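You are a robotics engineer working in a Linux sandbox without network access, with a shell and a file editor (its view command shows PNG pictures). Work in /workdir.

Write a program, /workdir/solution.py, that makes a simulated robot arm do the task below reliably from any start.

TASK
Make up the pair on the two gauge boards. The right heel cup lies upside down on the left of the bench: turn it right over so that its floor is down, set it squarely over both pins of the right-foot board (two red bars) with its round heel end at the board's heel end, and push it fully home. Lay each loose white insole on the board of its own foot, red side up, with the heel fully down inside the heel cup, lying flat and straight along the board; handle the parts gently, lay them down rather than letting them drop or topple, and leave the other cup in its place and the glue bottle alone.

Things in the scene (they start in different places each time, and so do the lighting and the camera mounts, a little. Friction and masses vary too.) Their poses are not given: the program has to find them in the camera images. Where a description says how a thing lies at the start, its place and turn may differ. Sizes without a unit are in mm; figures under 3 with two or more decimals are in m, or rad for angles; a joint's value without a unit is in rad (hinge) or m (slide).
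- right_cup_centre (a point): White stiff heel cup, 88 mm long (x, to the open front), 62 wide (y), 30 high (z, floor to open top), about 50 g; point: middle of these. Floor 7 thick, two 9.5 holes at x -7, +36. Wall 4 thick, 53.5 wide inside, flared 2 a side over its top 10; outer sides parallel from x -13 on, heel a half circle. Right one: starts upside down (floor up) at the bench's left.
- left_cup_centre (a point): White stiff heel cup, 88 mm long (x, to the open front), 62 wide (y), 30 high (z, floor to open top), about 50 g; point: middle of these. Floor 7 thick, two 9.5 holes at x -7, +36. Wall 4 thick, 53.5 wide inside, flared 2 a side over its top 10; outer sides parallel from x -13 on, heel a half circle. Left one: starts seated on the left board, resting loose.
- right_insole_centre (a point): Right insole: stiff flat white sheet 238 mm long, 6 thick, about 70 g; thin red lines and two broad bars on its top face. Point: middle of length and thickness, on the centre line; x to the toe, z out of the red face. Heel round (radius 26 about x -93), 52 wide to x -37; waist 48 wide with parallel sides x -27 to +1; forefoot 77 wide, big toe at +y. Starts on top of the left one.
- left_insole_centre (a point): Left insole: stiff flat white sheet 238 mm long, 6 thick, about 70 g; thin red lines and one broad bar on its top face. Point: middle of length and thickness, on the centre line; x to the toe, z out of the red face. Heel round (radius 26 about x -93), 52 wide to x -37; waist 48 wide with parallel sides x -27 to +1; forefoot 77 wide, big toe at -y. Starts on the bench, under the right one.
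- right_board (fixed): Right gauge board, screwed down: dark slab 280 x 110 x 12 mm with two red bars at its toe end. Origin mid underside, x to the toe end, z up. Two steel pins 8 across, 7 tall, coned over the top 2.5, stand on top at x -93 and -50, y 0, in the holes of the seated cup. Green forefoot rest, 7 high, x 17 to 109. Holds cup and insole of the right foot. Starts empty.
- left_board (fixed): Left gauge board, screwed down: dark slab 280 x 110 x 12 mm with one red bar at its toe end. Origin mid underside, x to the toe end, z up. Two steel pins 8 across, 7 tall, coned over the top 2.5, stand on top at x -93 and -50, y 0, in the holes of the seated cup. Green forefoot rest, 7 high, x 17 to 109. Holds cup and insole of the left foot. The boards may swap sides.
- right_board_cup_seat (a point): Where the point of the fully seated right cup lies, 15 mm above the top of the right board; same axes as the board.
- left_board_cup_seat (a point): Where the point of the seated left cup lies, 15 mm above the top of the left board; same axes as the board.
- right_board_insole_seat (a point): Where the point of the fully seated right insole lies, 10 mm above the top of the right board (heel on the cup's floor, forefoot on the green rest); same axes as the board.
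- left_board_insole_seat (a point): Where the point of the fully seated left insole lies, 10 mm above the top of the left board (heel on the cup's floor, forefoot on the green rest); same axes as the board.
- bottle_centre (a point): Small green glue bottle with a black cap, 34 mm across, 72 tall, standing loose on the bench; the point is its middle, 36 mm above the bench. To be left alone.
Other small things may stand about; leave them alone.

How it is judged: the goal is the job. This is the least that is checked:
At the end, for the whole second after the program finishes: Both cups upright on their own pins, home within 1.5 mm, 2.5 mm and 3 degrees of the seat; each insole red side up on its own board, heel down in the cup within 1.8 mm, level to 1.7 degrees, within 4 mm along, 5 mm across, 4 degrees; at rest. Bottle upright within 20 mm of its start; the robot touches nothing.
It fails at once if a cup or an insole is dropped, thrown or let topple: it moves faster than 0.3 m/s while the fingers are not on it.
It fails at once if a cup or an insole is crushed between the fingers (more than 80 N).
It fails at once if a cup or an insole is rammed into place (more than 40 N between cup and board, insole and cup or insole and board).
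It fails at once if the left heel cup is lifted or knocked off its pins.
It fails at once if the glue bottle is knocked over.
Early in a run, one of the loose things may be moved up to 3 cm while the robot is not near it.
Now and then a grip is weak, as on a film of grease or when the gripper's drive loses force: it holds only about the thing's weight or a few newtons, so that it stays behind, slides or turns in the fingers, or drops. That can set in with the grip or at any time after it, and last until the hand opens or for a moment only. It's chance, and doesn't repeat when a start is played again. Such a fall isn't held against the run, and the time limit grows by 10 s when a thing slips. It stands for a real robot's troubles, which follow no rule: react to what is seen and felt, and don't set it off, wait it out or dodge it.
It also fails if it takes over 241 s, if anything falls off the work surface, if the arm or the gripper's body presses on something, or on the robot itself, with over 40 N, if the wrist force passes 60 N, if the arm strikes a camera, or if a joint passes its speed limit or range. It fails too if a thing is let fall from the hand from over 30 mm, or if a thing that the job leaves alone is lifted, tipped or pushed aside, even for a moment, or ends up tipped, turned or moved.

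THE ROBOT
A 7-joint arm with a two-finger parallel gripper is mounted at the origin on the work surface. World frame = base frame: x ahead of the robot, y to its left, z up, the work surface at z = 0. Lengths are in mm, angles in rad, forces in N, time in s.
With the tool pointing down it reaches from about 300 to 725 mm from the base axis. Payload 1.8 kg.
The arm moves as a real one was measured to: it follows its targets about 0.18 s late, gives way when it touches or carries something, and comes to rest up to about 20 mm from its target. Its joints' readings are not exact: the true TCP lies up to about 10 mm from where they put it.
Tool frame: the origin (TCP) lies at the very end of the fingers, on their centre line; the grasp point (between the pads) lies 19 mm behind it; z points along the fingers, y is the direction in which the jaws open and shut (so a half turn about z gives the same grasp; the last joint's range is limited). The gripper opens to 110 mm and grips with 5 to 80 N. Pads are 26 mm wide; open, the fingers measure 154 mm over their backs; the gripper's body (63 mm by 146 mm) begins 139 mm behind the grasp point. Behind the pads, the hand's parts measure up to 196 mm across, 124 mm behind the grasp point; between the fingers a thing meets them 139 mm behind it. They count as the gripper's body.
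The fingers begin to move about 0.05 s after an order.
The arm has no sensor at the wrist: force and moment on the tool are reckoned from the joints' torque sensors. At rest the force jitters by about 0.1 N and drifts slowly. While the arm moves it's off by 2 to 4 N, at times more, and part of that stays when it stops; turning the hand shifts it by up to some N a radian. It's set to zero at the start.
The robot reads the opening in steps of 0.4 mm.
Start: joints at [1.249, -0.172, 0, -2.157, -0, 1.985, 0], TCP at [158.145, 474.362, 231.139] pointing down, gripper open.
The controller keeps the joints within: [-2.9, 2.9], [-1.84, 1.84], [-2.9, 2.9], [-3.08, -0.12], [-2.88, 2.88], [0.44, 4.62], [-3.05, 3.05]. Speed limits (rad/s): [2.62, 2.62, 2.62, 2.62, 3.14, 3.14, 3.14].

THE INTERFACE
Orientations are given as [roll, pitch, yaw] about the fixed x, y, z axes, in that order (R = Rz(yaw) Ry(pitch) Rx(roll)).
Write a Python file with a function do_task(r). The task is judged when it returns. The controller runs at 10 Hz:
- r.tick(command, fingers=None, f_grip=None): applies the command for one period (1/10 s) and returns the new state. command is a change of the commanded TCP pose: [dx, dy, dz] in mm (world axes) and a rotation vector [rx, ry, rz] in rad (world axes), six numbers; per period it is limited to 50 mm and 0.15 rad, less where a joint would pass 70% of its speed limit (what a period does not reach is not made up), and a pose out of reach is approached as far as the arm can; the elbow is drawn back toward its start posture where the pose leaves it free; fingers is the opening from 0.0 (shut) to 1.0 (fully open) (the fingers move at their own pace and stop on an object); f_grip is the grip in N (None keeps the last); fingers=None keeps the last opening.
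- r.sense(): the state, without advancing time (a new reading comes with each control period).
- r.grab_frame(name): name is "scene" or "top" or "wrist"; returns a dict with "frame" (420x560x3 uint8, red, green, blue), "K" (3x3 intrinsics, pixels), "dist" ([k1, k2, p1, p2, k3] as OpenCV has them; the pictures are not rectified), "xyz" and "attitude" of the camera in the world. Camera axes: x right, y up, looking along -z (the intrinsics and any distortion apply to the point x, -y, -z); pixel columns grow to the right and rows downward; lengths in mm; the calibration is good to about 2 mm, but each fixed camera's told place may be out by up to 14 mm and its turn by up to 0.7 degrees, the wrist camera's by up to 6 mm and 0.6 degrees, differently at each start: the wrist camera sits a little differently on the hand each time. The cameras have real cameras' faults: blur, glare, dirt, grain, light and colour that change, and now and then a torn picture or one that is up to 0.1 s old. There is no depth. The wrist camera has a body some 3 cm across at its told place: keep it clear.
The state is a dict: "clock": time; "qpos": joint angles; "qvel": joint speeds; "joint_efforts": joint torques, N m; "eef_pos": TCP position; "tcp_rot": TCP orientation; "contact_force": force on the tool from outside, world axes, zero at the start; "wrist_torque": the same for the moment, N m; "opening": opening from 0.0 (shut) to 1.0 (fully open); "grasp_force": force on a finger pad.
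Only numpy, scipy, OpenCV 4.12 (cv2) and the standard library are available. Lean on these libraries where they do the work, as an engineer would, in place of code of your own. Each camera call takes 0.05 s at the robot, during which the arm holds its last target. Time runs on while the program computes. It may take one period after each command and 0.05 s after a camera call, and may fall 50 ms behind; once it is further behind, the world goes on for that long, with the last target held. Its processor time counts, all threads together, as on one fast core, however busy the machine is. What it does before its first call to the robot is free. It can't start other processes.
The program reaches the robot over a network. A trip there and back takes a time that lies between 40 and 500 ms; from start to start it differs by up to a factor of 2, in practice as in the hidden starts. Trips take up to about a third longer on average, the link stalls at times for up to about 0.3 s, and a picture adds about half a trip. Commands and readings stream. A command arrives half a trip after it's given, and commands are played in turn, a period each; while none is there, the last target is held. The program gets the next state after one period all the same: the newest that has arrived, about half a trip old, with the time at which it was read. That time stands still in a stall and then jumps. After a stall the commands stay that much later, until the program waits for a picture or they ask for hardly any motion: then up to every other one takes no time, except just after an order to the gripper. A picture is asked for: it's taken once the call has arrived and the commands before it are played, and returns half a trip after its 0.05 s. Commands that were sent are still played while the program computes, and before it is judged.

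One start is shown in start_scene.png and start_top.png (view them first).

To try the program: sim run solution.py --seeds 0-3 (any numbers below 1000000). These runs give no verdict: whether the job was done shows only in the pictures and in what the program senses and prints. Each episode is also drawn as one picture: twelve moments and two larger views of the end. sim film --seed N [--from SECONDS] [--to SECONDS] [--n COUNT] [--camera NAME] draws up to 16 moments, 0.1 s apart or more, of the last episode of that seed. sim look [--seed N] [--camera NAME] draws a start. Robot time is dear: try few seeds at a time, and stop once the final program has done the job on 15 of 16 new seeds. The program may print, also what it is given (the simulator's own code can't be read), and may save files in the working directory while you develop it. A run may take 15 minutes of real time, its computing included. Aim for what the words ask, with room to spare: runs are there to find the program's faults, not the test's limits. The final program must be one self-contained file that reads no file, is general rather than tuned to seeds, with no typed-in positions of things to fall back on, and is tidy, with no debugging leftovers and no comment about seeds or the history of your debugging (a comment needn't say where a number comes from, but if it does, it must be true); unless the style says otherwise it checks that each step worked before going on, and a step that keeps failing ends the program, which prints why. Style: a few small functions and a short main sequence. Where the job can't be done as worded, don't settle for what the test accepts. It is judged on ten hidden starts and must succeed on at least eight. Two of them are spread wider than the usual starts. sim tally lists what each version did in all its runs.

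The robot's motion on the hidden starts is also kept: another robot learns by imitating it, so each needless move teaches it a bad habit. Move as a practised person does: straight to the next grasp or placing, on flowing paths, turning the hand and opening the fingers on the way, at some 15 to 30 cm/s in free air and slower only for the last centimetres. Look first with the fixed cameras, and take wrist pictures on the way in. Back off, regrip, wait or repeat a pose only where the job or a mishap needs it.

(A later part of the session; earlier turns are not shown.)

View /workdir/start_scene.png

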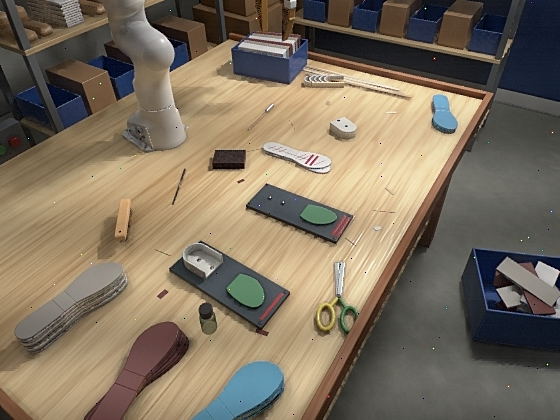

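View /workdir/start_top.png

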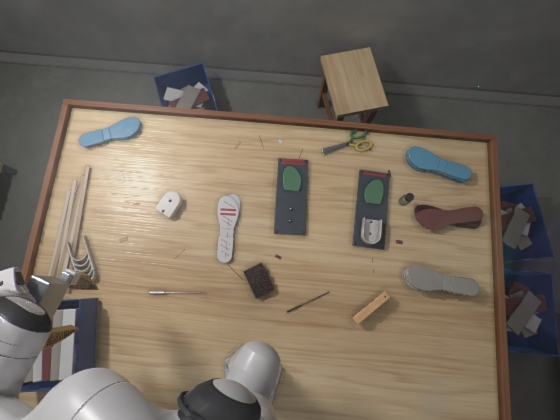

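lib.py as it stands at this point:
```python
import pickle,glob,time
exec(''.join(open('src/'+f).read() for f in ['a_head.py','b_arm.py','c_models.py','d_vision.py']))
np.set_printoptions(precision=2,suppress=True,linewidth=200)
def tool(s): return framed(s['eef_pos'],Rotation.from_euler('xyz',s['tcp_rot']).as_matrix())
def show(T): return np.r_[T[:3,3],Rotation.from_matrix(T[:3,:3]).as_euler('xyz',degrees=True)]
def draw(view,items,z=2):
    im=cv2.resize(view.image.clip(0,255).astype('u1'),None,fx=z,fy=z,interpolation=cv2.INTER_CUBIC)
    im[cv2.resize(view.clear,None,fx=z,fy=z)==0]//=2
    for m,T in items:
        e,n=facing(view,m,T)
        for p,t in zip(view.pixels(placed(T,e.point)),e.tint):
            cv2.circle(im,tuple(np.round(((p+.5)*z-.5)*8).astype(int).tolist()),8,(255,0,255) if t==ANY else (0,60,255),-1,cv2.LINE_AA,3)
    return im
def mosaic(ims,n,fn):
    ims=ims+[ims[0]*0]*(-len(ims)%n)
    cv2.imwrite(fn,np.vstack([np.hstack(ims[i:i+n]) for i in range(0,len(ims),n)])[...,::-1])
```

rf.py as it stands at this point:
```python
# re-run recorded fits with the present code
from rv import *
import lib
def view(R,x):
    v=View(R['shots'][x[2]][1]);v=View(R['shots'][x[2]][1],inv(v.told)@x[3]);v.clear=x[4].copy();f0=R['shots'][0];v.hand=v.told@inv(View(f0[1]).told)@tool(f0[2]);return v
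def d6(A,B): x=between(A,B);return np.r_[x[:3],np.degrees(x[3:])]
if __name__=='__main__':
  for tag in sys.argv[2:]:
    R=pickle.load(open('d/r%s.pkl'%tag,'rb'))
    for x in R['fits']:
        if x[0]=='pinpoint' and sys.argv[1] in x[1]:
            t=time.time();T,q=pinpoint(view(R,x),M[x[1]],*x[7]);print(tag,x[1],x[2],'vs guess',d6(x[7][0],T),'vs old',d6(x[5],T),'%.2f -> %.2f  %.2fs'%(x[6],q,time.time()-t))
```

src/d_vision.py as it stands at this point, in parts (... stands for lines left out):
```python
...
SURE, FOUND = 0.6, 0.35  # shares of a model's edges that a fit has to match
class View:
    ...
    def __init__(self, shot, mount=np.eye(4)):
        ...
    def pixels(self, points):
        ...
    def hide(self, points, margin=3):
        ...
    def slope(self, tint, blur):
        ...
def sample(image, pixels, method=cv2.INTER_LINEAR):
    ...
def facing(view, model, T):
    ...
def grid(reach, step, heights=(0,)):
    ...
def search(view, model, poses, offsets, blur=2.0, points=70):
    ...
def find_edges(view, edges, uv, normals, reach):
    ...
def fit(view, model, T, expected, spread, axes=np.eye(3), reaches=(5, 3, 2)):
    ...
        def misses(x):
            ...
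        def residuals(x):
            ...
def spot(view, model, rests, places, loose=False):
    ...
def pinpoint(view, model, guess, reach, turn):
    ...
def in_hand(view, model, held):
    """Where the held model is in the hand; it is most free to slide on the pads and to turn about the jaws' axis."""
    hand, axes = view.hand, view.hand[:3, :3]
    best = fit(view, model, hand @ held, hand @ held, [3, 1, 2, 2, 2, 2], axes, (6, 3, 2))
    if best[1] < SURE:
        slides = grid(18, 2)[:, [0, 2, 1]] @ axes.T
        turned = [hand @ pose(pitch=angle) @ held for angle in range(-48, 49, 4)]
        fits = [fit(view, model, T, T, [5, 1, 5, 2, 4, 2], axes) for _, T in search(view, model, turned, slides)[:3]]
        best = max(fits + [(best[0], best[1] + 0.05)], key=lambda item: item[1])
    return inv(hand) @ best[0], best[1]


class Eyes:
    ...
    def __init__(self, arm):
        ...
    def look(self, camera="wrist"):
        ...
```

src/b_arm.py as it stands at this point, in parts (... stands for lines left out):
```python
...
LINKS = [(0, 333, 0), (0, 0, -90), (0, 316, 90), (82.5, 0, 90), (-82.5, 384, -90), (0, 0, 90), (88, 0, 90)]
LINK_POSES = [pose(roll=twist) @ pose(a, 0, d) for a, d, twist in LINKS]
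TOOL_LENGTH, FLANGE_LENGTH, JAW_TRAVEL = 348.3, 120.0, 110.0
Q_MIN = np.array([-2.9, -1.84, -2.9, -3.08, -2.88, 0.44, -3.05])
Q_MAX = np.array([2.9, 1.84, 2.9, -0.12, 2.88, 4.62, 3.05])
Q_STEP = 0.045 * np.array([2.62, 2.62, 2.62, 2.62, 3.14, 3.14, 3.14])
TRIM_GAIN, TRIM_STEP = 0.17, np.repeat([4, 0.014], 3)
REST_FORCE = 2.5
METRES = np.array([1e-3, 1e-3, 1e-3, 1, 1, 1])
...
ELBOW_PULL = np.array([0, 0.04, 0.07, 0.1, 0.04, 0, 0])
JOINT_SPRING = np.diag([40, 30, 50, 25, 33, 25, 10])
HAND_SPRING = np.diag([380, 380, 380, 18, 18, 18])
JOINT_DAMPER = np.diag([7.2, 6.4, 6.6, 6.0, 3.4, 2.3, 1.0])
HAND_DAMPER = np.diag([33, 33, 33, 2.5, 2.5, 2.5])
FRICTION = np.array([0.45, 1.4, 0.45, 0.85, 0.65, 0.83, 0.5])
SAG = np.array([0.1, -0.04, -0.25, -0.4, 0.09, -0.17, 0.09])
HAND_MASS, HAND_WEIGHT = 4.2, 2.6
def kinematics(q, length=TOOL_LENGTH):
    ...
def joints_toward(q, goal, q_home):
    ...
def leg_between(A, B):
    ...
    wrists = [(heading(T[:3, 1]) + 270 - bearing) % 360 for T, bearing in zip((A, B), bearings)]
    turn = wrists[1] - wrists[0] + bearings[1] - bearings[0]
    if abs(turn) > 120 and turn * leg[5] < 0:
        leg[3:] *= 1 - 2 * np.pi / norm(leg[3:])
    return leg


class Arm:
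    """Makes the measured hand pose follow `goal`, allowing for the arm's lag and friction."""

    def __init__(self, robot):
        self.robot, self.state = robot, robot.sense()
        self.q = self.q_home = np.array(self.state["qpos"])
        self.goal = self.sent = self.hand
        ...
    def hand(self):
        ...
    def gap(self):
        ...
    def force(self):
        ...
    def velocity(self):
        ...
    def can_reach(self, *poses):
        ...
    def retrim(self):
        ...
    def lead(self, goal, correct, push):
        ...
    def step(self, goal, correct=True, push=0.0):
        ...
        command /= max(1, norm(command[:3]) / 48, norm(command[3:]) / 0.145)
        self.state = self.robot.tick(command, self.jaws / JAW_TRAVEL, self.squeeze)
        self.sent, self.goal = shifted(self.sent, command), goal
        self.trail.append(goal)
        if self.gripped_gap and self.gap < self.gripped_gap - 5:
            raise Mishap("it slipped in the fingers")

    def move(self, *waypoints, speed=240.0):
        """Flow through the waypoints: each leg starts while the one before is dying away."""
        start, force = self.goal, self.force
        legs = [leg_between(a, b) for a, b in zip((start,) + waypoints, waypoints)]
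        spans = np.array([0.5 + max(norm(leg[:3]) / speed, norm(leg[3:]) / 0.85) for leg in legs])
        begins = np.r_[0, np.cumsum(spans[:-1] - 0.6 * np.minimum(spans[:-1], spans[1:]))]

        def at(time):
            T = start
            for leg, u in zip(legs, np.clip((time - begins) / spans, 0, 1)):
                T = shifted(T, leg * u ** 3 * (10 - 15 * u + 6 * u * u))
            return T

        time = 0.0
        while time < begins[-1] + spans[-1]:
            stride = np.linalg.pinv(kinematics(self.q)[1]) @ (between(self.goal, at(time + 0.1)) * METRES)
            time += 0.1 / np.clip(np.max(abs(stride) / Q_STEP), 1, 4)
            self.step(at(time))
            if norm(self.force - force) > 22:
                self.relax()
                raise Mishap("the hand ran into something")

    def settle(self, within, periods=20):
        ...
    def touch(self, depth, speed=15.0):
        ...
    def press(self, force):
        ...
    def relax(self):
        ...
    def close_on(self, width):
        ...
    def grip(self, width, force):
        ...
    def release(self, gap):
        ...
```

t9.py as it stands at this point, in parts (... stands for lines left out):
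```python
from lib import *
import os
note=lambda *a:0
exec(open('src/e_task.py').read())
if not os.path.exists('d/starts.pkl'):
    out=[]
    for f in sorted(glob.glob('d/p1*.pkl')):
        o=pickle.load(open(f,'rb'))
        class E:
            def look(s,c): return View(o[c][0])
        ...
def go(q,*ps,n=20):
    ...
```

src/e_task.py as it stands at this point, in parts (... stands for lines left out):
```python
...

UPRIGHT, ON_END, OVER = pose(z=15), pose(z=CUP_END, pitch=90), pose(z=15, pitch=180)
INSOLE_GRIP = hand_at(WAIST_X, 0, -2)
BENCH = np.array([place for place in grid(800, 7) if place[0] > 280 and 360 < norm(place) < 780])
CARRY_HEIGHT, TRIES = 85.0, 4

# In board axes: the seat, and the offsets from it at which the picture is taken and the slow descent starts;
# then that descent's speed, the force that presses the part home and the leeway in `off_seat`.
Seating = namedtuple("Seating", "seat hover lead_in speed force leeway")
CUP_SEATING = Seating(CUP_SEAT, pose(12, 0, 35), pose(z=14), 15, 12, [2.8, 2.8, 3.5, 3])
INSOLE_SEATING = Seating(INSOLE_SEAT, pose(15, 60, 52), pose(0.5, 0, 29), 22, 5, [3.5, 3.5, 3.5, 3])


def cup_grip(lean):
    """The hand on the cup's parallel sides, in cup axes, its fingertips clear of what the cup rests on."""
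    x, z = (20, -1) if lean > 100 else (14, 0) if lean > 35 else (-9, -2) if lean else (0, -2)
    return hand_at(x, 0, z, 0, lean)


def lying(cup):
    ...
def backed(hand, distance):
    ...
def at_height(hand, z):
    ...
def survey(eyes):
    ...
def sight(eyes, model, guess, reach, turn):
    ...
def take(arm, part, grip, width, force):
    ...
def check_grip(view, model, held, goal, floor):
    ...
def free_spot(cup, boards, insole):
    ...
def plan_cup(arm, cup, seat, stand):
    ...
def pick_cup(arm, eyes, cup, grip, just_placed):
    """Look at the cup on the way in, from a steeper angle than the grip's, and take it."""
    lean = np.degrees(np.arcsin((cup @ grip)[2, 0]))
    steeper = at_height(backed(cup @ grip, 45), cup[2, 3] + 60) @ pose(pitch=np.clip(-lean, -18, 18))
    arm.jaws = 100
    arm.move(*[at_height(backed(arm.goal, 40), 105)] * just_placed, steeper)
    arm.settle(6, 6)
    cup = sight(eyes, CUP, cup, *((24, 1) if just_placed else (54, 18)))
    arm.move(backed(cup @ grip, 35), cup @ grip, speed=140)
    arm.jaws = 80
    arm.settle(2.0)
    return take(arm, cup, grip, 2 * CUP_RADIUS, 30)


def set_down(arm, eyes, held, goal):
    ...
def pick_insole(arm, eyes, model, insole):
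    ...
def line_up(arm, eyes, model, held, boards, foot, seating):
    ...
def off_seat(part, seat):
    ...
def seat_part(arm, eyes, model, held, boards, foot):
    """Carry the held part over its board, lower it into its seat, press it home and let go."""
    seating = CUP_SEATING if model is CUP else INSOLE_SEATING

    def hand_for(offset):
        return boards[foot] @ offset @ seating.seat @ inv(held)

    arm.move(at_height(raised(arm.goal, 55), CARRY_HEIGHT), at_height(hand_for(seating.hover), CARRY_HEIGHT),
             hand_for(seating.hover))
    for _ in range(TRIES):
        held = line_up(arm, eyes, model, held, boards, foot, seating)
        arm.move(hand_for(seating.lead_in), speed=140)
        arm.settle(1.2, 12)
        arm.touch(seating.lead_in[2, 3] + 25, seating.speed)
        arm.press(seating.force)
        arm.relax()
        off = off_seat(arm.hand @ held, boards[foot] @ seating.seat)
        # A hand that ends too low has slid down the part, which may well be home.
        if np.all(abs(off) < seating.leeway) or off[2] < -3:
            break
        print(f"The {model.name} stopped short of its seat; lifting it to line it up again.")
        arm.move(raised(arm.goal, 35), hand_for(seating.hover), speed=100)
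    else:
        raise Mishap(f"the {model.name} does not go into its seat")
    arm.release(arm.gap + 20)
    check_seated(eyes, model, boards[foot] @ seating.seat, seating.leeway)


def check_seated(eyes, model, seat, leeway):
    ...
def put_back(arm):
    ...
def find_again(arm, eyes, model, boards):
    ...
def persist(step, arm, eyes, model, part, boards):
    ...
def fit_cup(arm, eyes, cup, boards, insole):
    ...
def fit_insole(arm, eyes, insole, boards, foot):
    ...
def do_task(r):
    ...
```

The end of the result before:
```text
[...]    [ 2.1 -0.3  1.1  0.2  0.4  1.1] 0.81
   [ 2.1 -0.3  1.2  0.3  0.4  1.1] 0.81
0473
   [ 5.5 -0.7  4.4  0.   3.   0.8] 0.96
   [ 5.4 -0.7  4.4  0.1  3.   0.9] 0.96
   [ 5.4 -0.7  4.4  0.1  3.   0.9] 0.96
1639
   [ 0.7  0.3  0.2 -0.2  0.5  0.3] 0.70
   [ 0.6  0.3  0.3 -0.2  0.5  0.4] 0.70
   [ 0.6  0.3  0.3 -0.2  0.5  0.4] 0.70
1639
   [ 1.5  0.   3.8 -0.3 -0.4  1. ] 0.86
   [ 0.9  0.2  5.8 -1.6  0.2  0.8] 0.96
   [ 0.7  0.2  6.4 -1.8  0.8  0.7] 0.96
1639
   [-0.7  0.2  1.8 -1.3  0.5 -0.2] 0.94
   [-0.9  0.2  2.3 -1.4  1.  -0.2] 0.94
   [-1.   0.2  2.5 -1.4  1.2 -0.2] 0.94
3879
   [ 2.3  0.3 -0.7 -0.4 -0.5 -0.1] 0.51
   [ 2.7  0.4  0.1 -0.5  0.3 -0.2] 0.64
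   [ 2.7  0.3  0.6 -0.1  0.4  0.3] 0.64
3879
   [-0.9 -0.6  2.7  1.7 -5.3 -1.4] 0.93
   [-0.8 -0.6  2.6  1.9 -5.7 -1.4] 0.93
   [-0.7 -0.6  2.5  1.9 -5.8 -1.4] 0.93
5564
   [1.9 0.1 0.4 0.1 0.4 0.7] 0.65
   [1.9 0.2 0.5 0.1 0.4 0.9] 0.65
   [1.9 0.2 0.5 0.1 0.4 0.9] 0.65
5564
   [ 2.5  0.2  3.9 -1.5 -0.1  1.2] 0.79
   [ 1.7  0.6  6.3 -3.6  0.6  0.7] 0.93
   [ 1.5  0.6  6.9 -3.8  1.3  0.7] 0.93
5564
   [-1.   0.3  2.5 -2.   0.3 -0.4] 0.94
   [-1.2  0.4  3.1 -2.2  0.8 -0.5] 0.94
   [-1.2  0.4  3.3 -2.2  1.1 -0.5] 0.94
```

```bash
cd /workdir && sim film --seed 8 --from 23.1 --to 23.8 --n 8 --camera wrist; python3 - <<'E'
from lib import *
X=[];Y=[];Z=[]
for tag in '0473 1639 3879 5564 8553 8643 3290 5109'.split():
    R=pickle.load(open('d/r%s.pkl'%tag,'rb'));qh=np.array(R['shots'][0][2]['qpos']);S=[t[2] for t in R['ticks']]
    for k in range(8,len(S)-6):
        if norm(between(R['ticks'][k-6][1],R['ticks'][k+4][1])*[1,1,1,200,200,200])>25: continue
        q=S[k]['qpos'];U,sv,V=np.linalg.svd(kinematics(q)[1]);n=V[-1]*np.sign(V[-1][2])
        dt=S[k+4]['clock']-S[k-2]['clock']
        if sv[-1]<.09: continue
        X.append(n*(qh-q));Y.append(n@(S[k+4]['qpos']-S[k-2]['qpos'])/dt/10);Z.append(np.r_[k,q,n])
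X=np.array(X);Y=np.array(Y);Z=np.array(Z)
k=np.linalg.lstsq(X,Y,rcond=None)[0];print(len(Y),k*100,np.std(Y)*1e3,np.std(Y-X@k)*1e3,np.std(Y-X@ELBOW_PULL)*1e3)
for i in range(0,len(Y),28): print(Z[i,:8],Z[i,8:],(np.r_[Y[i],X[i]@k,X[i]@ELBOW_PULL]*1e3).round(1))
E
```

```text
picture: /workdir/pics/part_3_8.png
1866 [0.01 0.53 4.57 3.57 3.81 1.72 0.09] 4.780016271928551 1.220547452018697 3.1213835827319496
[36.    0.41  0.53 -0.2  -1.69  0.68  2.1   1.18] [-0.57 -0.07  0.69 -0.03 -0.37  0.16  0.19] [13.8 15.9 22.8]
[111.     1.24   0.6   -0.15  -1.82  -0.7    1.97   2.36] [-0.59 -0.04  0.67  0.04 -0.35 -0.19  0.2 ] [-5.8 -5.6 -2.8]
[185.    -0.06   0.97   0.32  -1.51   0.76   1.57   0.71] [-0.5   0.13  0.64 -0.05 -0.45  0.26  0.22] [ 5.4  5.5 -3.7]
[249.    -0.38  -0.11  -0.1   -2.72   0.23   2.82  -0.65] [-0.66  0.01  0.7   0.01  0.21 -0.02 -0.15] [0.1 1.6 3.4]
[277.    -0.4   -0.07  -0.07  -2.72   0.29   2.86  -0.7 ] [-0.68  0.01  0.71  0.01  0.14 -0.01 -0.1 ] [0.9 1.  2.4]
[340.     0.08   0.25   0.09  -2.26  -0.04   2.52   0.19] [-0.67  0.02  0.66  0.   -0.28 -0.01  0.2 ] [-4.  -3.2 -4.8]
[400.    -0.31   0.17  -0.09  -2.24   0.02   2.42  -0.35] [-0.69 -0.01  0.69 -0.   -0.18  0.    0.12] [3.9 3.  4.7]
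[465.     0.07   0.3    0.1   -2.2   -0.05   2.51   0.3 ] [-0.65  0.02  0.65  0.   -0.32 -0.01  0.22] [-1.  -3.6 -5.5]
[493.     0.12   0.3    0.05  -2.2   -0.03   2.52   0.28] [-0.65  0.01  0.64  0.   -0.33 -0.01  0.23] [-1.8 -2.  -3. ]
[549.    -0.04   0.43  -0.04  -1.89  -0.01   2.34  -0.02] [-0.61 -0.01  0.65  0.   -0.38 -0.    0.24] [0.  1.1 2. ]
[50.    0.18  0.97  0.1  -1.15  0.48  1.59  0.75] [-0.43  0.03  0.69 -0.04 -0.51  0.15  0.22] [9.5 8.2 7.4]
[143.     0.05   0.65  -0.    -1.62   0.83   1.6    0.72] [-0.56 -0.01  0.7  -0.04 -0.33  0.22  0.16] [15.  12.5 13.2]
[185.    -0.26   0.99   0.35  -1.49   0.75   1.57   0.7 ] [-0.49  0.14  0.64 -0.05 -0.46  0.26  0.22] [ 3.4  4.7 -5.4]
[247.    -0.11  -0.02   0.06  -2.7    0.17   2.96  -0.29] [-0.7  -0.    0.71  0.    0.07 -0.   -0.05] [-2.6 -2.3 -3.2]
[282.    -0.05  -0.05  -0.01  -2.68   0.22   2.9   -0.34] [-0.69  0.    0.71  0.    0.11 -0.01 -0.08] [-0.6 -0.6 -0.4]
[331.     0.17   0.48   0.13  -1.74  -0.08   2.22   0.55] [-0.59  0.04  0.67  0.01 -0.39 -0.02  0.24] [-3.5 -5.6 -8.7]
[370.     0.26   0.55   0.04  -1.78  -0.03   2.34   0.56] [-0.57  0.01  0.63  0.   -0.45 -0.01  0.28] [-1.5 -2.  -3. ]
[427.    -0.     0.29  -0.04  -2.11   0.     2.42  -0.1 ] [-0.66 -0.01  0.67 -0.   -0.29  0.    0.2 ] [0.1 1.2 1.9]
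[487.     0.25   0.59   0.04  -1.72  -0.03   2.32   0.31] [-0.55  0.01  0.62  0.   -0.47 -0.01  0.29] [-0.  -2.1 -3.1]
[551.    -0.24   0.07  -0.11  -2.37  -0.02   2.47  -0.24] [-0.7  -0.01  0.7   0.   -0.08 -0.    0.06] [4.6 3.4 5.3]
[579.    -0.29   0.14  -0.05  -2.39  -0.02   2.55  -0.24] [-0.7  -0.01  0.69  0.   -0.17 -0.    0.12] [1.2 1.6 2.6]
[102.     1.36   0.6   -0.16  -1.82  -0.71   1.97   2.38] [-0.59 -0.05  0.67  0.04 -0.35 -0.19  0.19] [-5.5 -5.4 -2.4]
[215.    -0.37  -0.13  -0.22  -2.65   0.29   2.74  -0.83] [-0.67  0.02  0.7   0.01  0.21 -0.03 -0.15] [4.7 4.9 8.6]
[322.     0.17   0.31   0.12  -2.17  -0.06   2.49   0.25] [-0.65  0.03  0.65  0.   -0.33 -0.01  0.23] [-6.  -4.5 -6.8]
[387.    -0.33   0.2   -0.15  -2.2    0.02   2.44  -0.43] [-0.68 -0.02  0.68 -0.   -0.21  0.    0.15] [4.7 4.8 7.5]
[415.    -0.4    0.26  -0.07  -2.22   0.01   2.51  -0.42] [-0.67 -0.01  0.66 -0.   -0.28  0.    0.2 ] [2.4 2.2 3.5]
[482.     0.19   0.35   0.11  -2.12  -0.07   2.48   0.  ] [-0.63  0.02  0.64  0.   -0.36 -0.01  0.25] [-4.9 -4.  -6.2]
[537.     0.06   0.16  -0.05  -2.28  -0.02   2.47  -0.02] [-0.69 -0.01  0.69  0.   -0.18 -0.    0.13] [1.  1.5 2.5]
[56.    0.31  0.38 -0.02 -2.21  1.17  2.27  0.75] [-0.66 -0.01  0.69 -0.02 -0.2   0.2   0.09] [10.3  8.5 10.4]
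[119.     1.06   0.52  -0.1   -1.94  -0.74   1.98   2.41] [-0.62 -0.02  0.68  0.03 -0.31 -0.18  0.18] [-7.4 -6.1 -4.3]
[193.    -0.24   0.9    0.3   -1.63   0.77   1.6    0.63] [-0.53  0.12  0.64 -0.05 -0.42  0.26  0.22] [ 4.9  5.1 -3.4]
[260.    -0.12  -0.17  -0.05  -2.8    0.33   2.89  -0.57] [-0.6   0.01  0.67  0.02  0.35 -0.04 -0.25] [-3.9 -2.1 -1.1]
[295.    -0.12  -0.21  -0.05  -2.76   0.25   2.82  -0.5 ] [-0.6   0.01  0.67  0.02  0.36 -0.03 -0.25] [ 0.3 -1.1 -0.1]
[323.    -0.06  -0.13  -0.11  -2.78   0.42   2.88  -0.66] [-0.64  0.02  0.69  0.02  0.27 -0.04 -0.19] [2. 0. 2.]
[387.     0.22   0.55   0.07  -1.79  -0.04   2.35   0.04] [-0.56  0.02  0.62  0.   -0.46 -0.01  0.28] [-2.8 -2.8 -4.5]
[415.     0.25   0.54   0.04  -1.79  -0.02   2.34   0.02] [-0.57  0.01  0.63  0.   -0.45 -0.01  0.28] [-0.9 -1.5 -2.4]
[474.    -0.06   0.2   -0.06  -2.29   0.02   2.5   -0.19] [-0.68 -0.01  0.68 -0.   -0.22  0.    0.16] [2.1 1.9 2.9]
[538.     0.24   0.51   0.03  -1.86  -0.02   2.39   0.2 ] [-0.58  0.01  0.62  0.   -0.44 -0.01  0.28] [-1.1 -1.4 -2.1]
[603.    -0.33   0.14  -0.08  -2.31  -0.01   2.47  -0.42] [-0.7  -0.01  0.69  0.   -0.16 -0.    0.11] [4.3 2.6 4.1]
[91.    1.52  0.77 -0.24 -1.66 -0.74  1.77  2.42] [-0.54 -0.08  0.66  0.04 -0.4  -0.23  0.21] [-6.6 -5.9  0.1]
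[282.     0.27   0.25   0.18  -2.09  -0.06   2.32  -0.06] [-0.67  0.03  0.69  0.   -0.24 -0.01  0.16] [-4.8 -6.2 -9.7]
[321.     0.38   0.34   0.06  -2.11  -0.02   2.45  -0.09] [-0.64  0.01  0.65  0.   -0.34 -0.    0.23] [-2.  -2.  -3.1]
[386.    -0.3    0.24  -0.11  -2.15   0.01   2.4   -0.32] [-0.67 -0.02  0.68 -0.   -0.24  0.    0.17] [4.8 3.7 5.8]
[455.     0.28   0.32   0.14  -2.17  -0.07   2.49  -0.05] [-0.65  0.03  0.64  0.   -0.34 -0.01  0.23] [-3.7 -5.1 -7.9]
[513.     0.07   0.35  -0.1   -1.98   0.05   2.34   0.07] [-0.63 -0.02  0.67 -0.   -0.32  0.01  0.21] [4.  3.7 6. ]
[541.     0.02   0.39  -0.05  -2.     0.02   2.41   0.09] [-0.62 -0.01  0.65 -0.   -0.37  0.01  0.24] [1.6 1.7 2.8]
[102.     1.3    0.6   -0.18  -1.82  -0.68   1.97   2.35] [-0.59 -0.05  0.67  0.04 -0.36 -0.19  0.2 ] [-3.  -4.4 -0.9]
[296.     0.58   0.18  -0.06  -2.39   0.02   2.58   0.27] [-0.69 -0.01  0.67 -0.   -0.22  0.    0.16] [0.3 1.9 3. ]
[350.     0.04   0.41  -0.16  -1.82   0.07   2.24  -0.02] [-0.61 -0.04  0.68 -0.   -0.35  0.02  0.22] [7.9 5.9 9.5]
[378.    -0.03   0.44  -0.07  -1.91   0.01   2.37   0.04] [-0.6  -0.02  0.64 -0.   -0.4   0.    0.26] [2.3 2.2 3.8]
[426.    -0.06   0.46  -0.04  -1.89  -0.02   2.35   0.06] [-0.6  -0.01  0.64  0.   -0.4  -0.    0.26] [0.3 0.8 1.6]
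[492.     0.41   0.19   0.09  -2.38  -0.03   2.57   0.39] [-0.69  0.01  0.67  0.   -0.23 -0.    0.16] [-2.9 -3.  -4.4]
[563.    -0.63   0.38  -0.11  -2.01   0.06   2.41  -0.69] [-0.63 -0.03  0.65 -0.   -0.36  0.01  0.24] [5.5 4.2 6.5]
[94.    1.24  0.57 -0.12 -1.81 -0.72  1.94  2.36] [-0.59 -0.03  0.68  0.04 -0.34 -0.19  0.18] [-8.5 -6.4 -4.3]
[165.     0.13   0.76   0.19  -1.67   0.78   1.76   0.7 ] [-0.55  0.07  0.67 -0.04 -0.39  0.24  0.2 ] [8.1 7.  2.9]
[306.     0.11   0.47   0.06  -1.93  -0.04   2.41   0.13] [-0.59  0.02  0.63  0.   -0.42 -0.01  0.28] [-2.1 -2.3 -3.6]
[359.     0.     0.29  -0.05  -2.1   -0.01   2.41   0.07] [-0.66 -0.01  0.67  0.   -0.28 -0.    0.19] [1.3 1.5 2.6]
[417.     0.15   0.43   0.03  -1.99  -0.02   2.43   0.35] [-0.61  0.01  0.63  0.   -0.4  -0.    0.27] [-0.1 -1.2 -1.7]
[479.    -0.47   0.29  -0.07  -2.13   0.04   2.43  -0.56] [-0.66 -0.01  0.67 -0.   -0.29  0.01  0.2 ] [3.5 2.7 4.2]
[52.    0.36  0.91  0.07 -1.16  0.35  1.74  0.8 ] [-0.44  0.02  0.69 -0.03 -0.52  0.1   0.23] [6.3 5.9 5.9]
[113.     1.32   0.79  -0.27  -1.66  -0.73   1.8    2.42] [-0.54 -0.1   0.65  0.04 -0.42 -0.23  0.21] [-4.7 -5.   1.9]
[309.     0.24   0.47   0.16  -1.93  -0.11   2.4    0.57] [-0.59  0.04  0.63  0.01 -0.42 -0.03  0.27] [ -8.6  -6.6 -10.2]
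[337.     0.34   0.46   0.06  -1.93  -0.05   2.4    0.53] [-0.6   0.02  0.63  0.   -0.41 -0.01  0.27] [-2.6 -2.8 -4.1]
[401.    -0.31   0.31  -0.09  -2.04   0.02   2.36  -0.27] [-0.65 -0.02  0.67 -0.   -0.29  0.    0.2 ] [3.9 3.  4.8]
[471.     0.28   0.44   0.11  -1.98  -0.08   2.43   0.47] [-0.6   0.03  0.63  0.01 -0.41 -0.02  0.27] [-3.6 -4.5 -6.8]
[521.     0.06   0.41  -0.08  -1.82   0.04   2.23   0.08] [-0.61 -0.02  0.68 -0.   -0.34  0.01  0.22] [0.1 3.  4.9]
[558.     0.03   0.4   -0.04  -1.95   0.01   2.37   0.11] [-0.62 -0.01  0.65 -0.   -0.37  0.    0.24] [0.7 1.2 2.1]
```

View /workdir/pics/part_3_8.png

```bash
cd /workdir && cat id6.py opt.py; diff src/b_try.py src/b_arm.py | head -60
```

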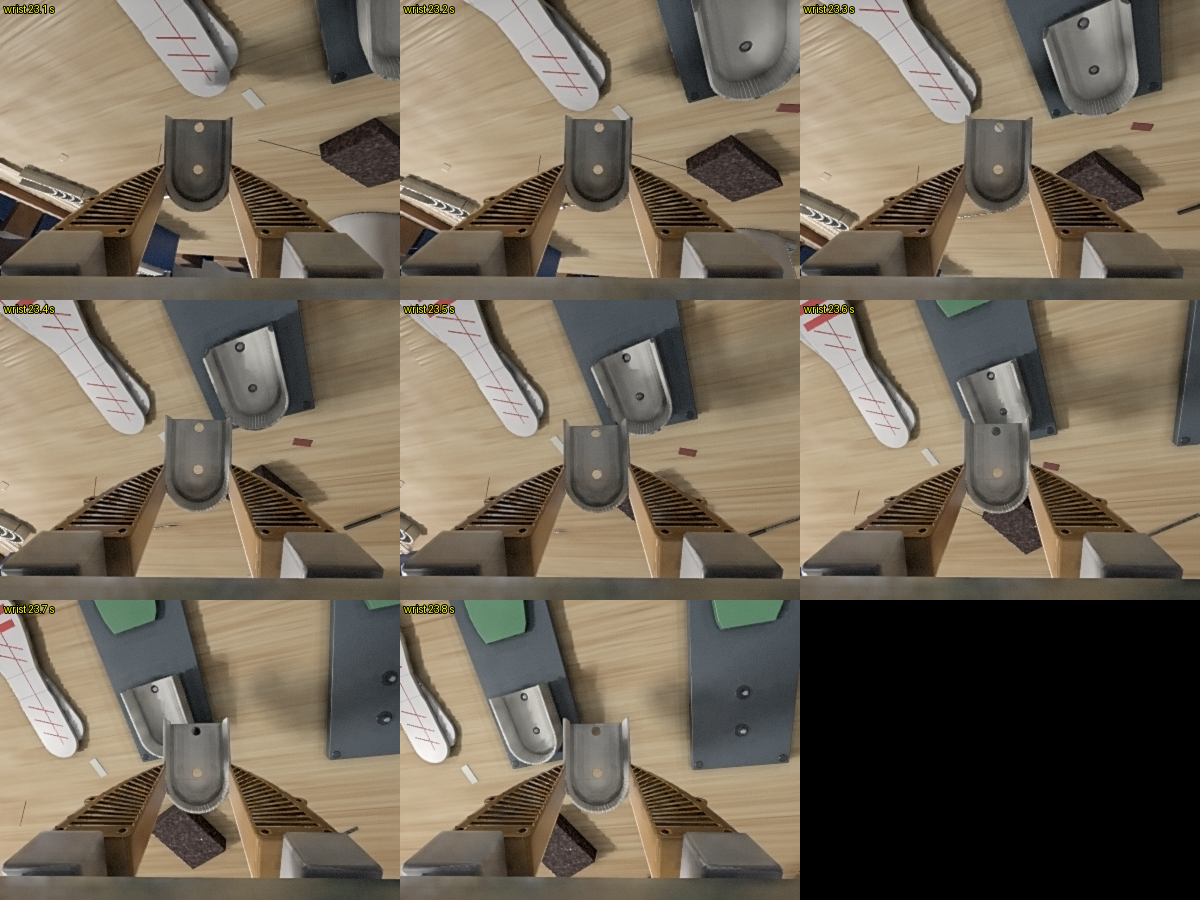

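```text
from lib import *
from id5 import mass
import sys,lib
from scipy.interpolate import interp1d
np.set_printoptions(precision=3)
dt=.025
def windows(tag,k,stop=None):
    R=pickle.load(open('d/r%s.pkl'%tag,'rb'));s0=R['shots'][0][2];T=tool(s0);C=[];tk=R['ticks'][:stop]
    for c,G,s,f in tk: T=shifted(T,c);C.append(T)
    S=[x[2] for x in tk];pics=sorted({x[3] for x in R['shots'] if 0<=x[3]<len(tk)});gf=np.array([s['grasp_force'] for s in S]);Fz=np.array([s['contact_force'][2] for s in S])
    starts=sorted(pics+[i+1 for i in range(1,len(S)) if gf[i]>25 and gf[i-1]<=25]);W=[]
    for a,b in zip(starts,starts[1:]+[len(S)]):
        for i in range(a+1,b):
            if (Fz[i]-np.median(Fz[max(a,i-8):i])>2.5 and S[i]['eef_pos'][2]<40 and tk[i][1][2,3]<=tk[i-1][1][2,3]) or (gf[i]>3 and gf[a]<3): b=i-2;break
        if b-a<12 or Fz[a]>5: continue
        t=np.array([s['clock'] for s in S[a:b]]);q=np.array([s['qpos'] for s in S[a:b]]);tc=np.arange(b-a)*.1;tc=tc+np.median(t-tc)
        if np.percentile(abs(t-tc),80)>.04: continue
        Cp=C[a-1] if a else tool(s0);x=q[0];Q=[]
        for T in [Cp]+C[a:b]: x=joints_toward(x,T,s0['qpos']);Q.append(x)
        W.append(dict(k=k,t=t,q=q,tc=tc,Q=np.array(Q),load=float(gf[a]>3),g=np.array([s['joint_efforts'] for s in S[a:b]]),a=a))
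    return W
def prep(W):
    n=max(int((w['t'][-1]-w['t'][0])/dt)+3 for w in W)
    for w in W:
        w['ts']=w['t'][0]+dt*np.arange(n);f=lambda y:interp1d(w['t']+np.arange(len(y))*1e-6,y,axis=0,bounds_error=False,fill_value=(y[0],y[-1]))(w['ts'])
        w['Jf']=f(np.array([kinematics(x,120)[1] for x in w['q']]));w['M']=f(np.array([mass(x) for x in w['q']]));w['gi']=f(w['g']);w['J']=np.array([kinematics(x)[1] for x in w['q']])
        w['Jl']=f(np.array([kinematics(x,220)[1][2] for x in w['q']]));w['Jt']=f(w['J'][:,2])
    return n
def res(p):
    st=lambda k:np.array([w[k] for w in W])
    U=np.array([[np.interp(w['ts']-p['d'][w['k']],np.r_[w['tc'][0]-.1,w['tc']],w['Q'][:,j]) for j in range(7)] for w in W]).transpose(2,0,1)
    J=JF;Jt=J.swapaxes(-1,-2);K=Jt@(np.repeat(p['kx'],3)[:,None]*J)+np.diag(p['kq']);M=MM+np.diag(abs(p['arm']))
    A=Jt@(np.repeat(p['dx'],3)[:,None]*J)+np.diag(p['dq'])+M/dt+K*dt*.5
    b=p['sag']+p['m'][0]*JL+p['m'][1]*GI+.6*LOAD[:,None]*JT+p['ms'][KS][:,None]*JL;F=p['f']+p['fl']*abs(GI)
    x=np.array([w['q'][0] for w in W]);v=0*x;o=[x]
    for i in range(n-1):
        r=(K[i]@(U[i]-x)[...,None]+M[i]@v[...,None]/dt)[...,0]-b[i];a=A[i]
        for it in range(6):
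            for j in range(7):
                v[:,j]=0;z=r[:,j]-(a[:,j]*v).sum(1);v[:,j]=np.sign(z)*np.maximum(0,abs(z)-F[i,:,j])/a[:,j,j]
        x=x+v*dt;o.append(x)
    o=np.array(o);out=[]
    for k,w in enumerate(W):
        e=interp1d(w['ts'],o[:,k],axis=0)(w['t'])-w['q'];c=(w['J']@e[...,None])[...,0]*[1e3,1e3,1e3,200,200,200]
        sp=norm(np.gradient(w['q'],axis=0),axis=1)*10
        out.append(np.c_[c,e*100]/(1+sp[:,None]/.25))
    return np.vstack(out)
tags=sys.argv[1:];W=sum([windows(t.split(':')[0],k,int(t.split(':')[1]) if ':' in t else None) for k,t in enumerate(tags)],[]);n=prep(W);print(len(W),n)
JF,MM,GI,JL,JT=[np.array([w[k] for w in W]).swapaxes(0,1) for k in ('Jf','M','gi','Jl','Jt')];LOAD=np.array([w['load'] for w in W]);KS=np.array([w['k'] for w in W])
P0=dict(kx=([330,15],[100,3]),kq=([40,30,50,25,35,25,10],[1.5]*7),dx=([28,2.1],[10,1]),dq=(np.diag(JOINT_DAMPER),[1]*7),arm=([.1,.3,.2,.1,.05,.05,.07],[.1]*7),f=([.78,1.05,.82,.72,.77,.74,.47],[.3]*7),fl=([0]*7,[1e-5]*7),sag=([0]*7,[.1]*7),m=([2,0],[1,1e-5]),ms=([0]*len(tags),[.5]*len(tags)),d=([.2]*len(tags),[.05]*len(tags)))
p0=np.concatenate([v[0] for v in P0.values()]).astype(float);sc=np.concatenate([v[1] for v in P0.values()])
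un=lambda x:dict(zip(P0,np.split(p0+x*sc,np.cumsum([len(v[0]) for v in P0.values()])[:-1])))
f=lambda x:np.r_[np.nan_to_num(res(un(x)),nan=99).clip(-99,99).ravel(),x*1.5]
from multiprocessing import Pool
with Pool(4) as PP:
    def ff(x):return f(x)
def g(x): return f(x)
with Pool(4) as PP:
    def jj(x): o=np.array(PP.map(g,np.vstack([x,x+np.eye(len(x))*.08])));return (o[1:]-o[0]).T/.08
    print(np.median(abs(res(un(0*p0))),0));s=least_squares(f,0*p0,jj,loss='soft_l1',f_scale=.5,max_nfev=25)
p=un(s.x);[print(k,v) for k,v in p.items()];print(np.median(abs(res(p)),0));pickle.dump(p,open('d/par3.pkl','wb'))
import plant,numpy as np
from multiprocessing import Pool
np.set_printoptions(precision=3,suppress=True,linewidth=250)
N='GAIN,RG,CAP,SM,AH,LEAK,EPS,FG,LEAD,SHARE,ACC'.split(',')
def ev(a):
    p,it=a
    for n,v in zip(N,p): setattr(plant,n,v)
    try: e=np.concatenate([plant.trial(s+it*20) for s in range(10)])[:,[3,5,7,11,14,17]]
    except Exception: return np.full((6,4),99.)
    return np.sqrt((e**2).mean(0))
m=np.log([.2,.2,2,1.2,.8,.04,.0015,.25,.25,.9,4.5]);sd=np.array([.4,.4,.5,.4,.4,.8,.5,.6,.5,.12,.3]);hi=np.array([1,1,9,2,2,1,1,1,1.3,1.2,9]);g=np.random.default_rng(0)
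with Pool(4) as P:
  print(ev(([.13,.2,1,1.4,.9,.06,.0012,.26,.25,.9,4.5],0)).T)
  for it in range(8):
    X=np.minimum(m+sd*g.normal(size=(40,len(m))),np.log(hi));X[0]=m;E=P.map(ev,[(x,it) for x in np.exp(X)]);c=np.array([(e@[1,.4,1.5,.1]).mean() for e in E])
    b=np.argsort(c)[:10];print(it,c[0].round(2),c[b[0]].round(2),np.exp(m),E[0].T[0],E[0].T[1][:3],E[0].T[2][[2,5]],E[0][0,3].round(1),flush=True);m=X[b].mean(0);sd=.65*sd+.35*X[b].std(0)
9c9,10
< TRIM_GAIN, TRIM_STEP = np.repeat([0.13, 0.2], 3), np.repeat([2, 0.007], 3)
---
> TRIM_GAIN, TRIM_STEP = 0.17, np.repeat([4, 0.014], 3)
> REST_FORCE = 2.5
20c21
< HAND_MASS, HAND_WEIGHT = 4.5, 2.6
---
> HAND_MASS, HAND_WEIGHT = 4.2, 2.6
102c103
<         change = np.repeat([GAIN,RG],3) * (np.clip(error, -CAP*TRIM_STEP, CAP*TRIM_STEP) - SM * self.trim_under_way)
---
>         change = TRIM_GAIN * (np.clip(error, -TRIM_STEP, TRIM_STEP) - 1.15 * self.trim_under_way)
111,115c112,116
<         way = AH * rate + correct * (J_inverse @ (between(self.hand, goal) * METRES) - 0.1 * self.state["qvel"])
<         urge = np.tanh(way / EPS)
<         self.sliding += 0.93 * (urge - (FG + (1-FG) * abs(urge)) * self.sliding)
<         torque = (SAG + SHARE * FRICTION * self.sliding + LEAD * (JOINT_DAMPER + Jf.T @ HAND_DAMPER @ Jf) @ rate
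<                   + ACC * 10 * Jf[:3].T @ Jf[:3] @ (rate - self.rate) + (HAND_WEIGHT - push) * J[2])
---
>         way = 0.6 * rate + correct * (J_inverse @ (between(self.hand, goal) * METRES) - 0.1 * self.state["qvel"])
>         urge = np.tanh(way / 0.0012)
>         self.sliding += 0.93 * (urge - (0.3 + 0.7 * abs(urge)) * self.sliding)
>         torque = (SAG + 0.95 * FRICTION * self.sliding + 0.22 * (JOINT_DAMPER + Jf.T @ HAND_DAMPER @ Jf) @ rate
>                   + HAND_MASS * 10 * Jf[:3].T @ Jf[:3] @ (rate - self.rate) + (HAND_WEIGHT - push) * J[2])
124c125
<         self.trim *= 1 - LEAK * min(1, 2 * norm(self.rate))
---
>         self.trim *= 1 - 0.035 * min(1, 2 * norm(self.rate))
185c186
<         """Take the place where the hand is for its goal, so that it stops pushing."""
---
>         """Take the place where the hand is for its goal, and only rest it on what it touches."""
188a190,196
>             self.step(self.goal, correct=False, push=REST_FORCE)
> 
>     def close_on(self, width):
>         """Close the fingers, gently as far as `width`, until they stop."""
>         gaps = {}
>         for _ in range(20):
>             self.jaws = self.jaws - 7 if self.jaws > width else 0.0
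189a198,200
>             gaps[self.state["clock"]] = self.gap
>             if self.gap < width + 2 and len(gaps) > 2 and np.ptp(list(gaps.values())[-2:]) < 0.5:
>                 return
191a203
>         """Take hold of a part `width` wide; a grip that feels weak is opened and made again."""
193,202c205,216
<         gaps = deque(maxlen=2)
<         for _ in range(25):
<             self.jaws = self.jaws - 7 if self.jaws > width else 0.0
<             self.step(self.goal, correct=False)
<             gaps.append(self.gap)
<             if self.gap < width - 8 or (self.state["grasp_force"] > 0.7 * force and np.ptp(gaps) < 0.5):
<                 break
<         if not -7 < self.gap - width < 2:
<             raise Mishap(f"the fingers closed to {self.gap:.0f} mm on a part {width:.0f} wide")
<         self.gripped_gap = self.gap
---
>         for _ in range(3):
```

```bash
cd /workdir && sed -i 's/^ELBOW_PULL = .*/ELBOW_PULL = np.array([0, 0.005, 0.046, 0.036, 0.038, 0.017, 0])/' src/b_arm.py && sed -i 's/gf\[i\]>25 and gf\[i-1\]<=25/gf[i]>15 and gf[i-1]<=15/' id6.py && time python3 id6.py 0473 1639 5564 8643
```

```text
65 171
[0.958 0.586 0.686 0.204 0.454 0.268 0.646 0.17  0.608 0.251 0.335 0.294 0.267]
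kx [406.998  14.668]
kq [40.53  31.224 57.189 23.422 33.789 29.279 10.717]
dx [40.731  1.97 ]
dq [5.82  6.704 5.885 5.704 4.273 2.661 1.06 ]
arm [0.005 0.261 0.101 0.147 0.001 0.108 0.013]
f [ 0.019  1.248 -0.024  0.933  0.536  0.983  0.452]
fl [ 0.  0. -0.  0. -0. -0. -0.]
sag [ 0.041  0.307 -0.178 -0.499  0.179 -0.338  0.036]
m [2.742 0.   ]
ms [-0.002  0.094 -0.004  0.149]
d [0.249 0.261 0.253 0.181]
[0.234 0.463 0.284 0.247 0.128 0.222 0.503 0.11  0.525 0.097 0.254 0.146 0.201]

real	0m30.086s
user	1m40.874s
sys	0m3.314s
```

```bash
cd /workdir && python3 - <<'E'
from rf import *
ims=[];im2=[]
for tag in '0473 1639 3879 5564'.split():
    R=pickle.load(open('d/r%s.pkl'%tag,'rb'))
    x=[x for x in R['fits'] if x[0]=='pinpoint' and 'cup' in x[1]][1]
    v=view(R,x);c=v.pixels(x[5][:3,3]).astype(int)*4
    T=x[5]
    for i in range(3):
        T,m=fit(v,CUP,T,T,[8,8,6,.7,.7,1],reaches=(4,2.5,2));print(tag,(inv(v.hand)[:3,:3]@(T-x[5])[:3,3]),m)
    ims.append((draw(v,[(CUP,x[5])],4)[c[1]-260:c[1]+200,c[0]-230:c[0]+230]*1.5).clip(0,255).astype('u1'))
    x=[x for x in R['fits'] if x[0]=='in_hand' and 'cup' in x[1]][1]
    v=view(R,x);c=v.pixels(x[5][:3,3]).astype(int)*3
    im2.append((draw(v,[(CUP,v.hand@in_hand(v,CUP,inv(v.hand)@x[5])[0])],3)[c[1]-230:c[1]+230,c[0]-230:c[0]+230]*1.5).clip(0,255).astype('u1'))
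mosaic(ims+im2,4,'d/a.png')
E
```

View /workdir/d/a.png

```text
0473 [-0.01 -0.02  0.17] 0.8811725602740826
0473 [-0.02 -0.03  0.23] 0.8811825234412839
0473 [-0.02 -0.03  0.25] 0.881136805844465
1639 [-0.08 -0.06  0.8 ] 0.7738861906853668
1639 [-0.08 -0.13  1.14] 0.7641735279442348
1639 [-0.06 -0.17  1.33] 0.7604858980962543
3879 [ 0.07 -0.06 -0.2 ] 0.8332711489369421
3879 [ 0.09 -0.08 -0.25] 0.8287176854376376
3879 [ 0.1  -0.08 -0.28] 0.8287349447328074
5564 [-0.18 -0.03  1.05] 0.745731482952328
5564 [-0.19 -0.05  1.24] 0.7487899697597079
5564 [-0.19 -0.07  1.3 ] 0.7487320746212146
```

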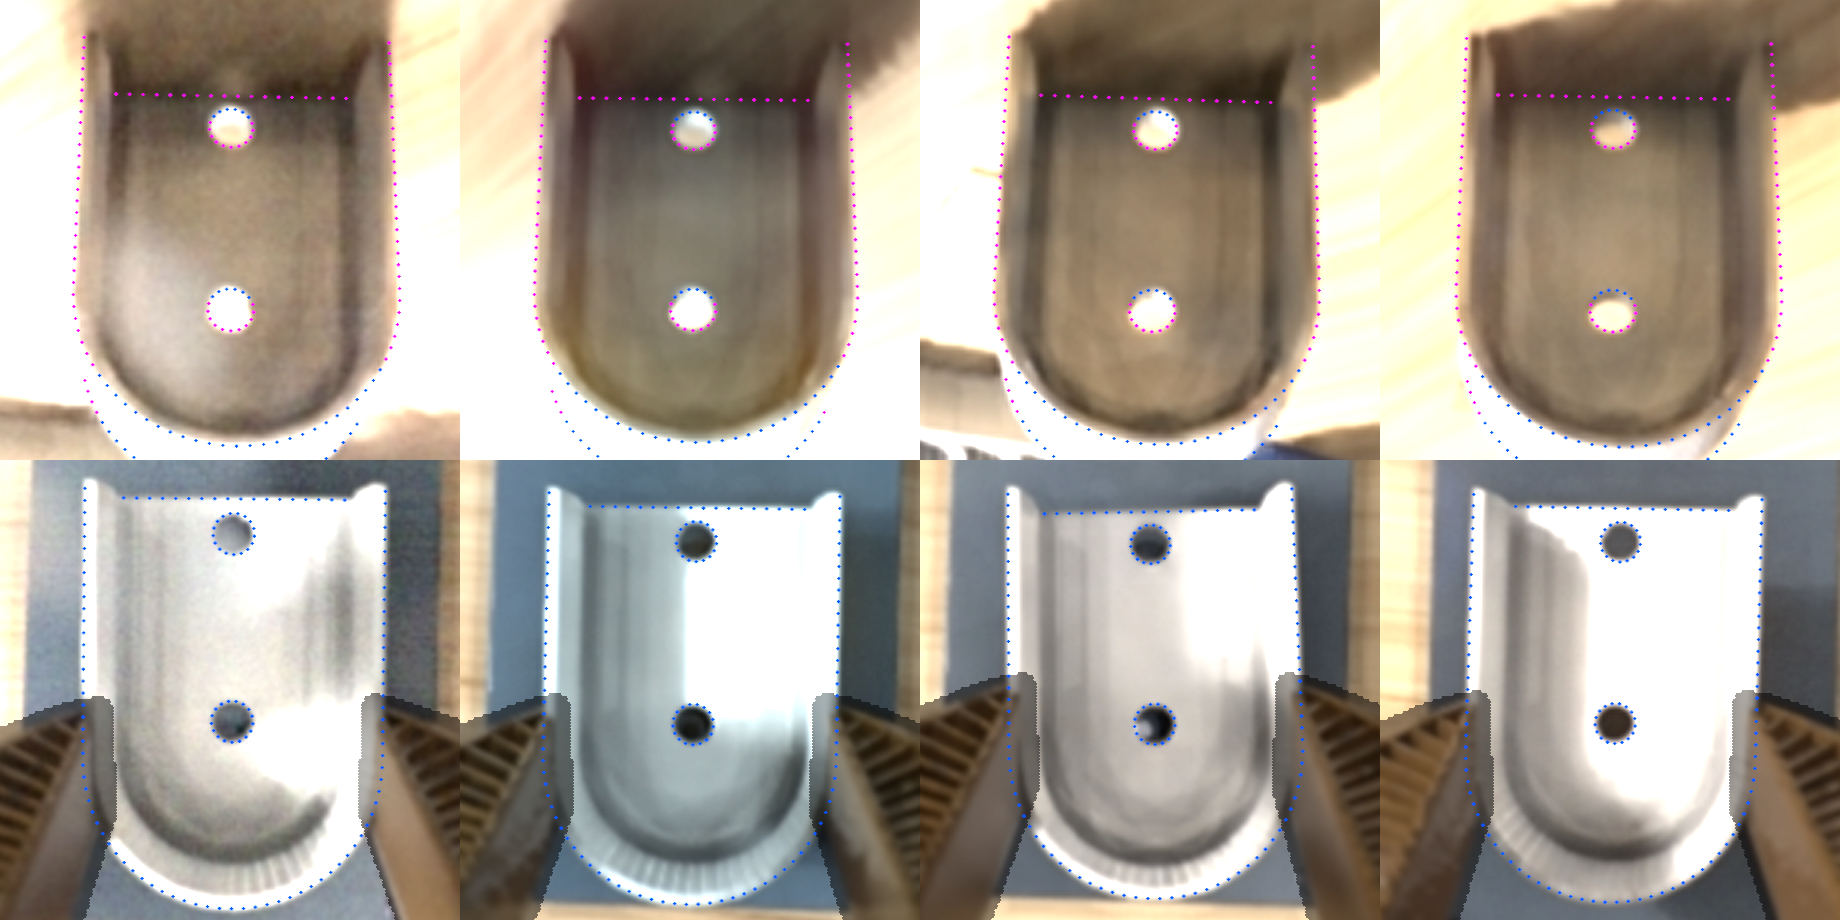

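```bash
cd /workdir && python3 - <<'E'
def edit(fn,*pairs):
    s=open(fn).read()
    for a,b in pairs:
        assert a in s,a
        s=s.replace(a,b)
    open(fn,'w').write(s)
edit('src/d_vision.py',("[3, 1, 2, 2, 2, 2], axes, (6, 3, 2))","[5, 1, 5, 0.7, 2.5, 1.5], axes, (6, 4, 3, 2))"),("[5, 1, 5, 2, 4, 2], axes)","[5, 1, 5, 1.5, 4, 2], axes)"))
edit('src/b_arm.py',
("speed=240.0):","speed=260.0):"),
("0.5 + max(norm(leg[:3]) / speed, norm(leg[3:]) / 0.85) for leg in legs])","0.6 + max(norm(leg[:3]) / speed, norm(leg[3:]) / 1.0) for leg in legs])"),
("np.cumsum(spans[:-1] - 0.6 * np.minimum(spans[:-1], spans[1:]))]","np.cumsum(spans[:-1] - np.minimum(0.6 * np.minimum(spans[:-1], spans[1:]), 0.8))]"),
("""            for leg, u in zip(legs, np.clip((time - begins) / spans, 0, 1)):
                T = shifted(T, leg * u ** 3 * (10 - 15 * u + 6 * u * u))
""","""            for leg, begin, span in zip(legs, begins, spans):
                T = shifted(T, leg * progress(time - begin, span))
"""),
("class Arm:",'''def progress(time, span):
    """Share of a leg covered after `time`: smoothly up to a steady speed, and down again by the end of `span`."""
    ramp = min(0.8, span / 2)
    times = np.clip(time, 0, span) - np.array([0, span - ramp])
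    u = np.clip(times / ramp, 0, 1)
    gained, lost = ramp * (u ** 3 - u ** 4 / 2) + np.maximum(times - ramp, 0)
    return (gained - lost) / (span - ramp)


class Arm:'''),
("""            self.jaws = self.jaws - 7 if self.jaws > width else 0.0
            self.step(self.goal, correct=False)
""","""            self.jaws = self.jaws - 7 if self.jaws > width else 0.0
            self.step(self.goal, correct=False)
"""))
edit('src/e_task.py',("(-9, -2) if lean","(-8, -5) if lean"),
("    arm.settle(2.0)\n","    arm.settle(2.5, 10)\n"),
("""    arm.move(at_height(raised(arm.goal, 55), CARRY_HEIGHT), at_height(hand_for(seating.hover), CARRY_HEIGHT),
             hand_for(seating.hover))
""","""    arm.move(at_height(raised(arm.goal, 55), seating.carry), at_height(hand_for(seating.hover), seating.carry),
             hand_for(seating.hover))
"""),
('"seat hover lead_in speed force leeway"','"seat hover lead_in carry speed force leeway"'),
("pose(z=14), 15,","pose(z=14), 130, 15,"),("pose(0.5, 0, 29), 22,","pose(0, 0, 29), CARRY_HEIGHT, 22,"),
("# then that descent's speed, the force","# then the hand's height on the way there, the descent's speed, the force"),
("arm.settle(1.2, 12)","arm.settle(1.5, 8)"))
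E
python3 - <<'E'
from rf import *
for tag in '0473 1639 3879 5564 3290 8553 8643'.split():
    R=pickle.load(open('d/r%s.pkl'%tag,'rb'))
    for x in R['fits']:
        if x[0]=='in_hand':
            v=view(R,x);v.clear=x[4];h,m=in_hand(v,M[x[1]],x[7][0]);print(tag,x[1],d6(x[7][0],h).round(1),'%.2f (%.2f)'%(m,x[6]))
print([round(progress(t,2.4),2) for t in np.arange(-.2,2.7,.2)],[round(progress(t,.8),2) for t in np.arange(0,1,.1)])
E
```

```text
0473 heel cup [ 2.1 -0.3  1.1  0.1  0.4  1. ] 0.80 (0.80)
0473 heel cup [ 5.5 -0.7  4.4  0.   3.   0.8] 0.96 (0.96)
0473 right insole [ 1.2 -0.8  0.5  0.2 -0.  -0.1] 0.95 (0.95)
0473 left insole [-1.7 -0.7  1.1  0.3 -0.4 -0.1] 0.94 (0.94)
1639 heel cup [ 0.6  0.2  0.3 -0.1  0.5  0.4] 0.70 (0.70)
1639 heel cup [ 1.   0.1  5.3 -0.5  0.4  0.9] 0.91 (0.86)
1639 heel cup [-0.8  0.1  2.2 -0.7  0.9 -0.2] 0.94 (0.94)
1639 right insole [-0.6 -0.1 -0.6  0.2  0.1 -0.1] 0.98 (0.98)
1639 left insole [-1.6 -0.1 -0.1  0.3  0.  -0.4] 0.97 (0.97)
3879 heel cup [ 2.4  0.2 -1.3 -0.1 -0.6  0.1] 0.52 (0.51)
3879 heel cup [-0.8 -0.4  2.6  0.8 -5.3 -1.7] 0.94 (0.93)
3879 right insole [-0.2 -0.1 -1.3  0.3 -0.5 -0.2] 0.97 (0.97)
3879 left insole [-0.8 -0.1 -0.2  0.4 -0.5 -0.4] 0.97 (0.97)
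5564 heel cup [1.9 0.2 0.5 0.1 0.4 0.7] 0.60 (0.65)
5564 heel cup [ 2.2  0.1  4.9 -0.4  0.7  1.3] 0.78 (0.79)
5564 heel cup [-0.8  0.1  1.9 -0.5  0.7 -0.1] 0.88 (0.94)
5564 right insole [ 1.3 -0.4  0.3 -0.2  0.1 -0.9] 0.96 (0.96)
5564 left insole [-0.6 -0.4 -0.   0.3 -0.1 -0.9] 0.97 (0.97)
3290 heel cup [ 3.   0.6 -1.4 -0.  -0.4  0.2] 0.56 (0.57)
3290 heel cup [ 4.5  0.   2.9 -0.   7.7 -0.1] 0.92 (0.93)
3290 right insole [-0.4 -0.1  0.1  0.  -0.5  0.3] 0.97 (0.93)
3290 left insole [-0.8 -0.2 -0.3  0.3 -0.  -0.6] 0.94 (0.89)
8553 heel cup [1.  0.3 0.  0.2 0.8 0.8] 0.69 (0.69)
8553 heel cup [ 0.1 -0.1  2.3 -0.2  0.7  0.4] 0.94 (0.94)
8553 right insole [-0.1 -0.1  0.2 -0.   0.2  0.3] 0.97 (0.93)
8553 left insole [-0.6 -0.2  0.3  0.2  0.2 -0.7] 0.98 (0.94)
8643 heel cup [2.3 0.4 2.2 0.3 0.4 0.6] 0.80 (0.80)
8643 heel cup [-0.4 -0.1  0.9  0.   1.5  0.9] 0.82 (0.82)
8643 right insole [-0.2  0.1 -1.1  0.1  0.2  0.3] 0.95 (0.92)
8643 right insole [-0.1  0.8  0.3 -0.5  0.3  0.4] 0.97 (0.94)
8643 left insole [-0.3 -0.1  0.3  0.2 -0.1 -0.6] 0.95 (0.92)
[np.float64(0.0), np.float64(0.0), np.float64(0.01), np.float64(0.05), np.float64(0.13), np.float64(0.25), np.float64(0.38), np.float64(0.5), np.float64(0.62), np.float64(0.75), np.float64(0.87), np.float64(0.95), np.float64(0.99), np.float64(1.0), np.float64(1.0)] [np.float64(0.0), np.float64(0.01), np.float64(0.09), np.float64(0.26), np.float64(0.5), np.float64(0.74), np.float64(0.91), np.float64(0.99), np.float64(1.0), np.float64(1.0)]
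```

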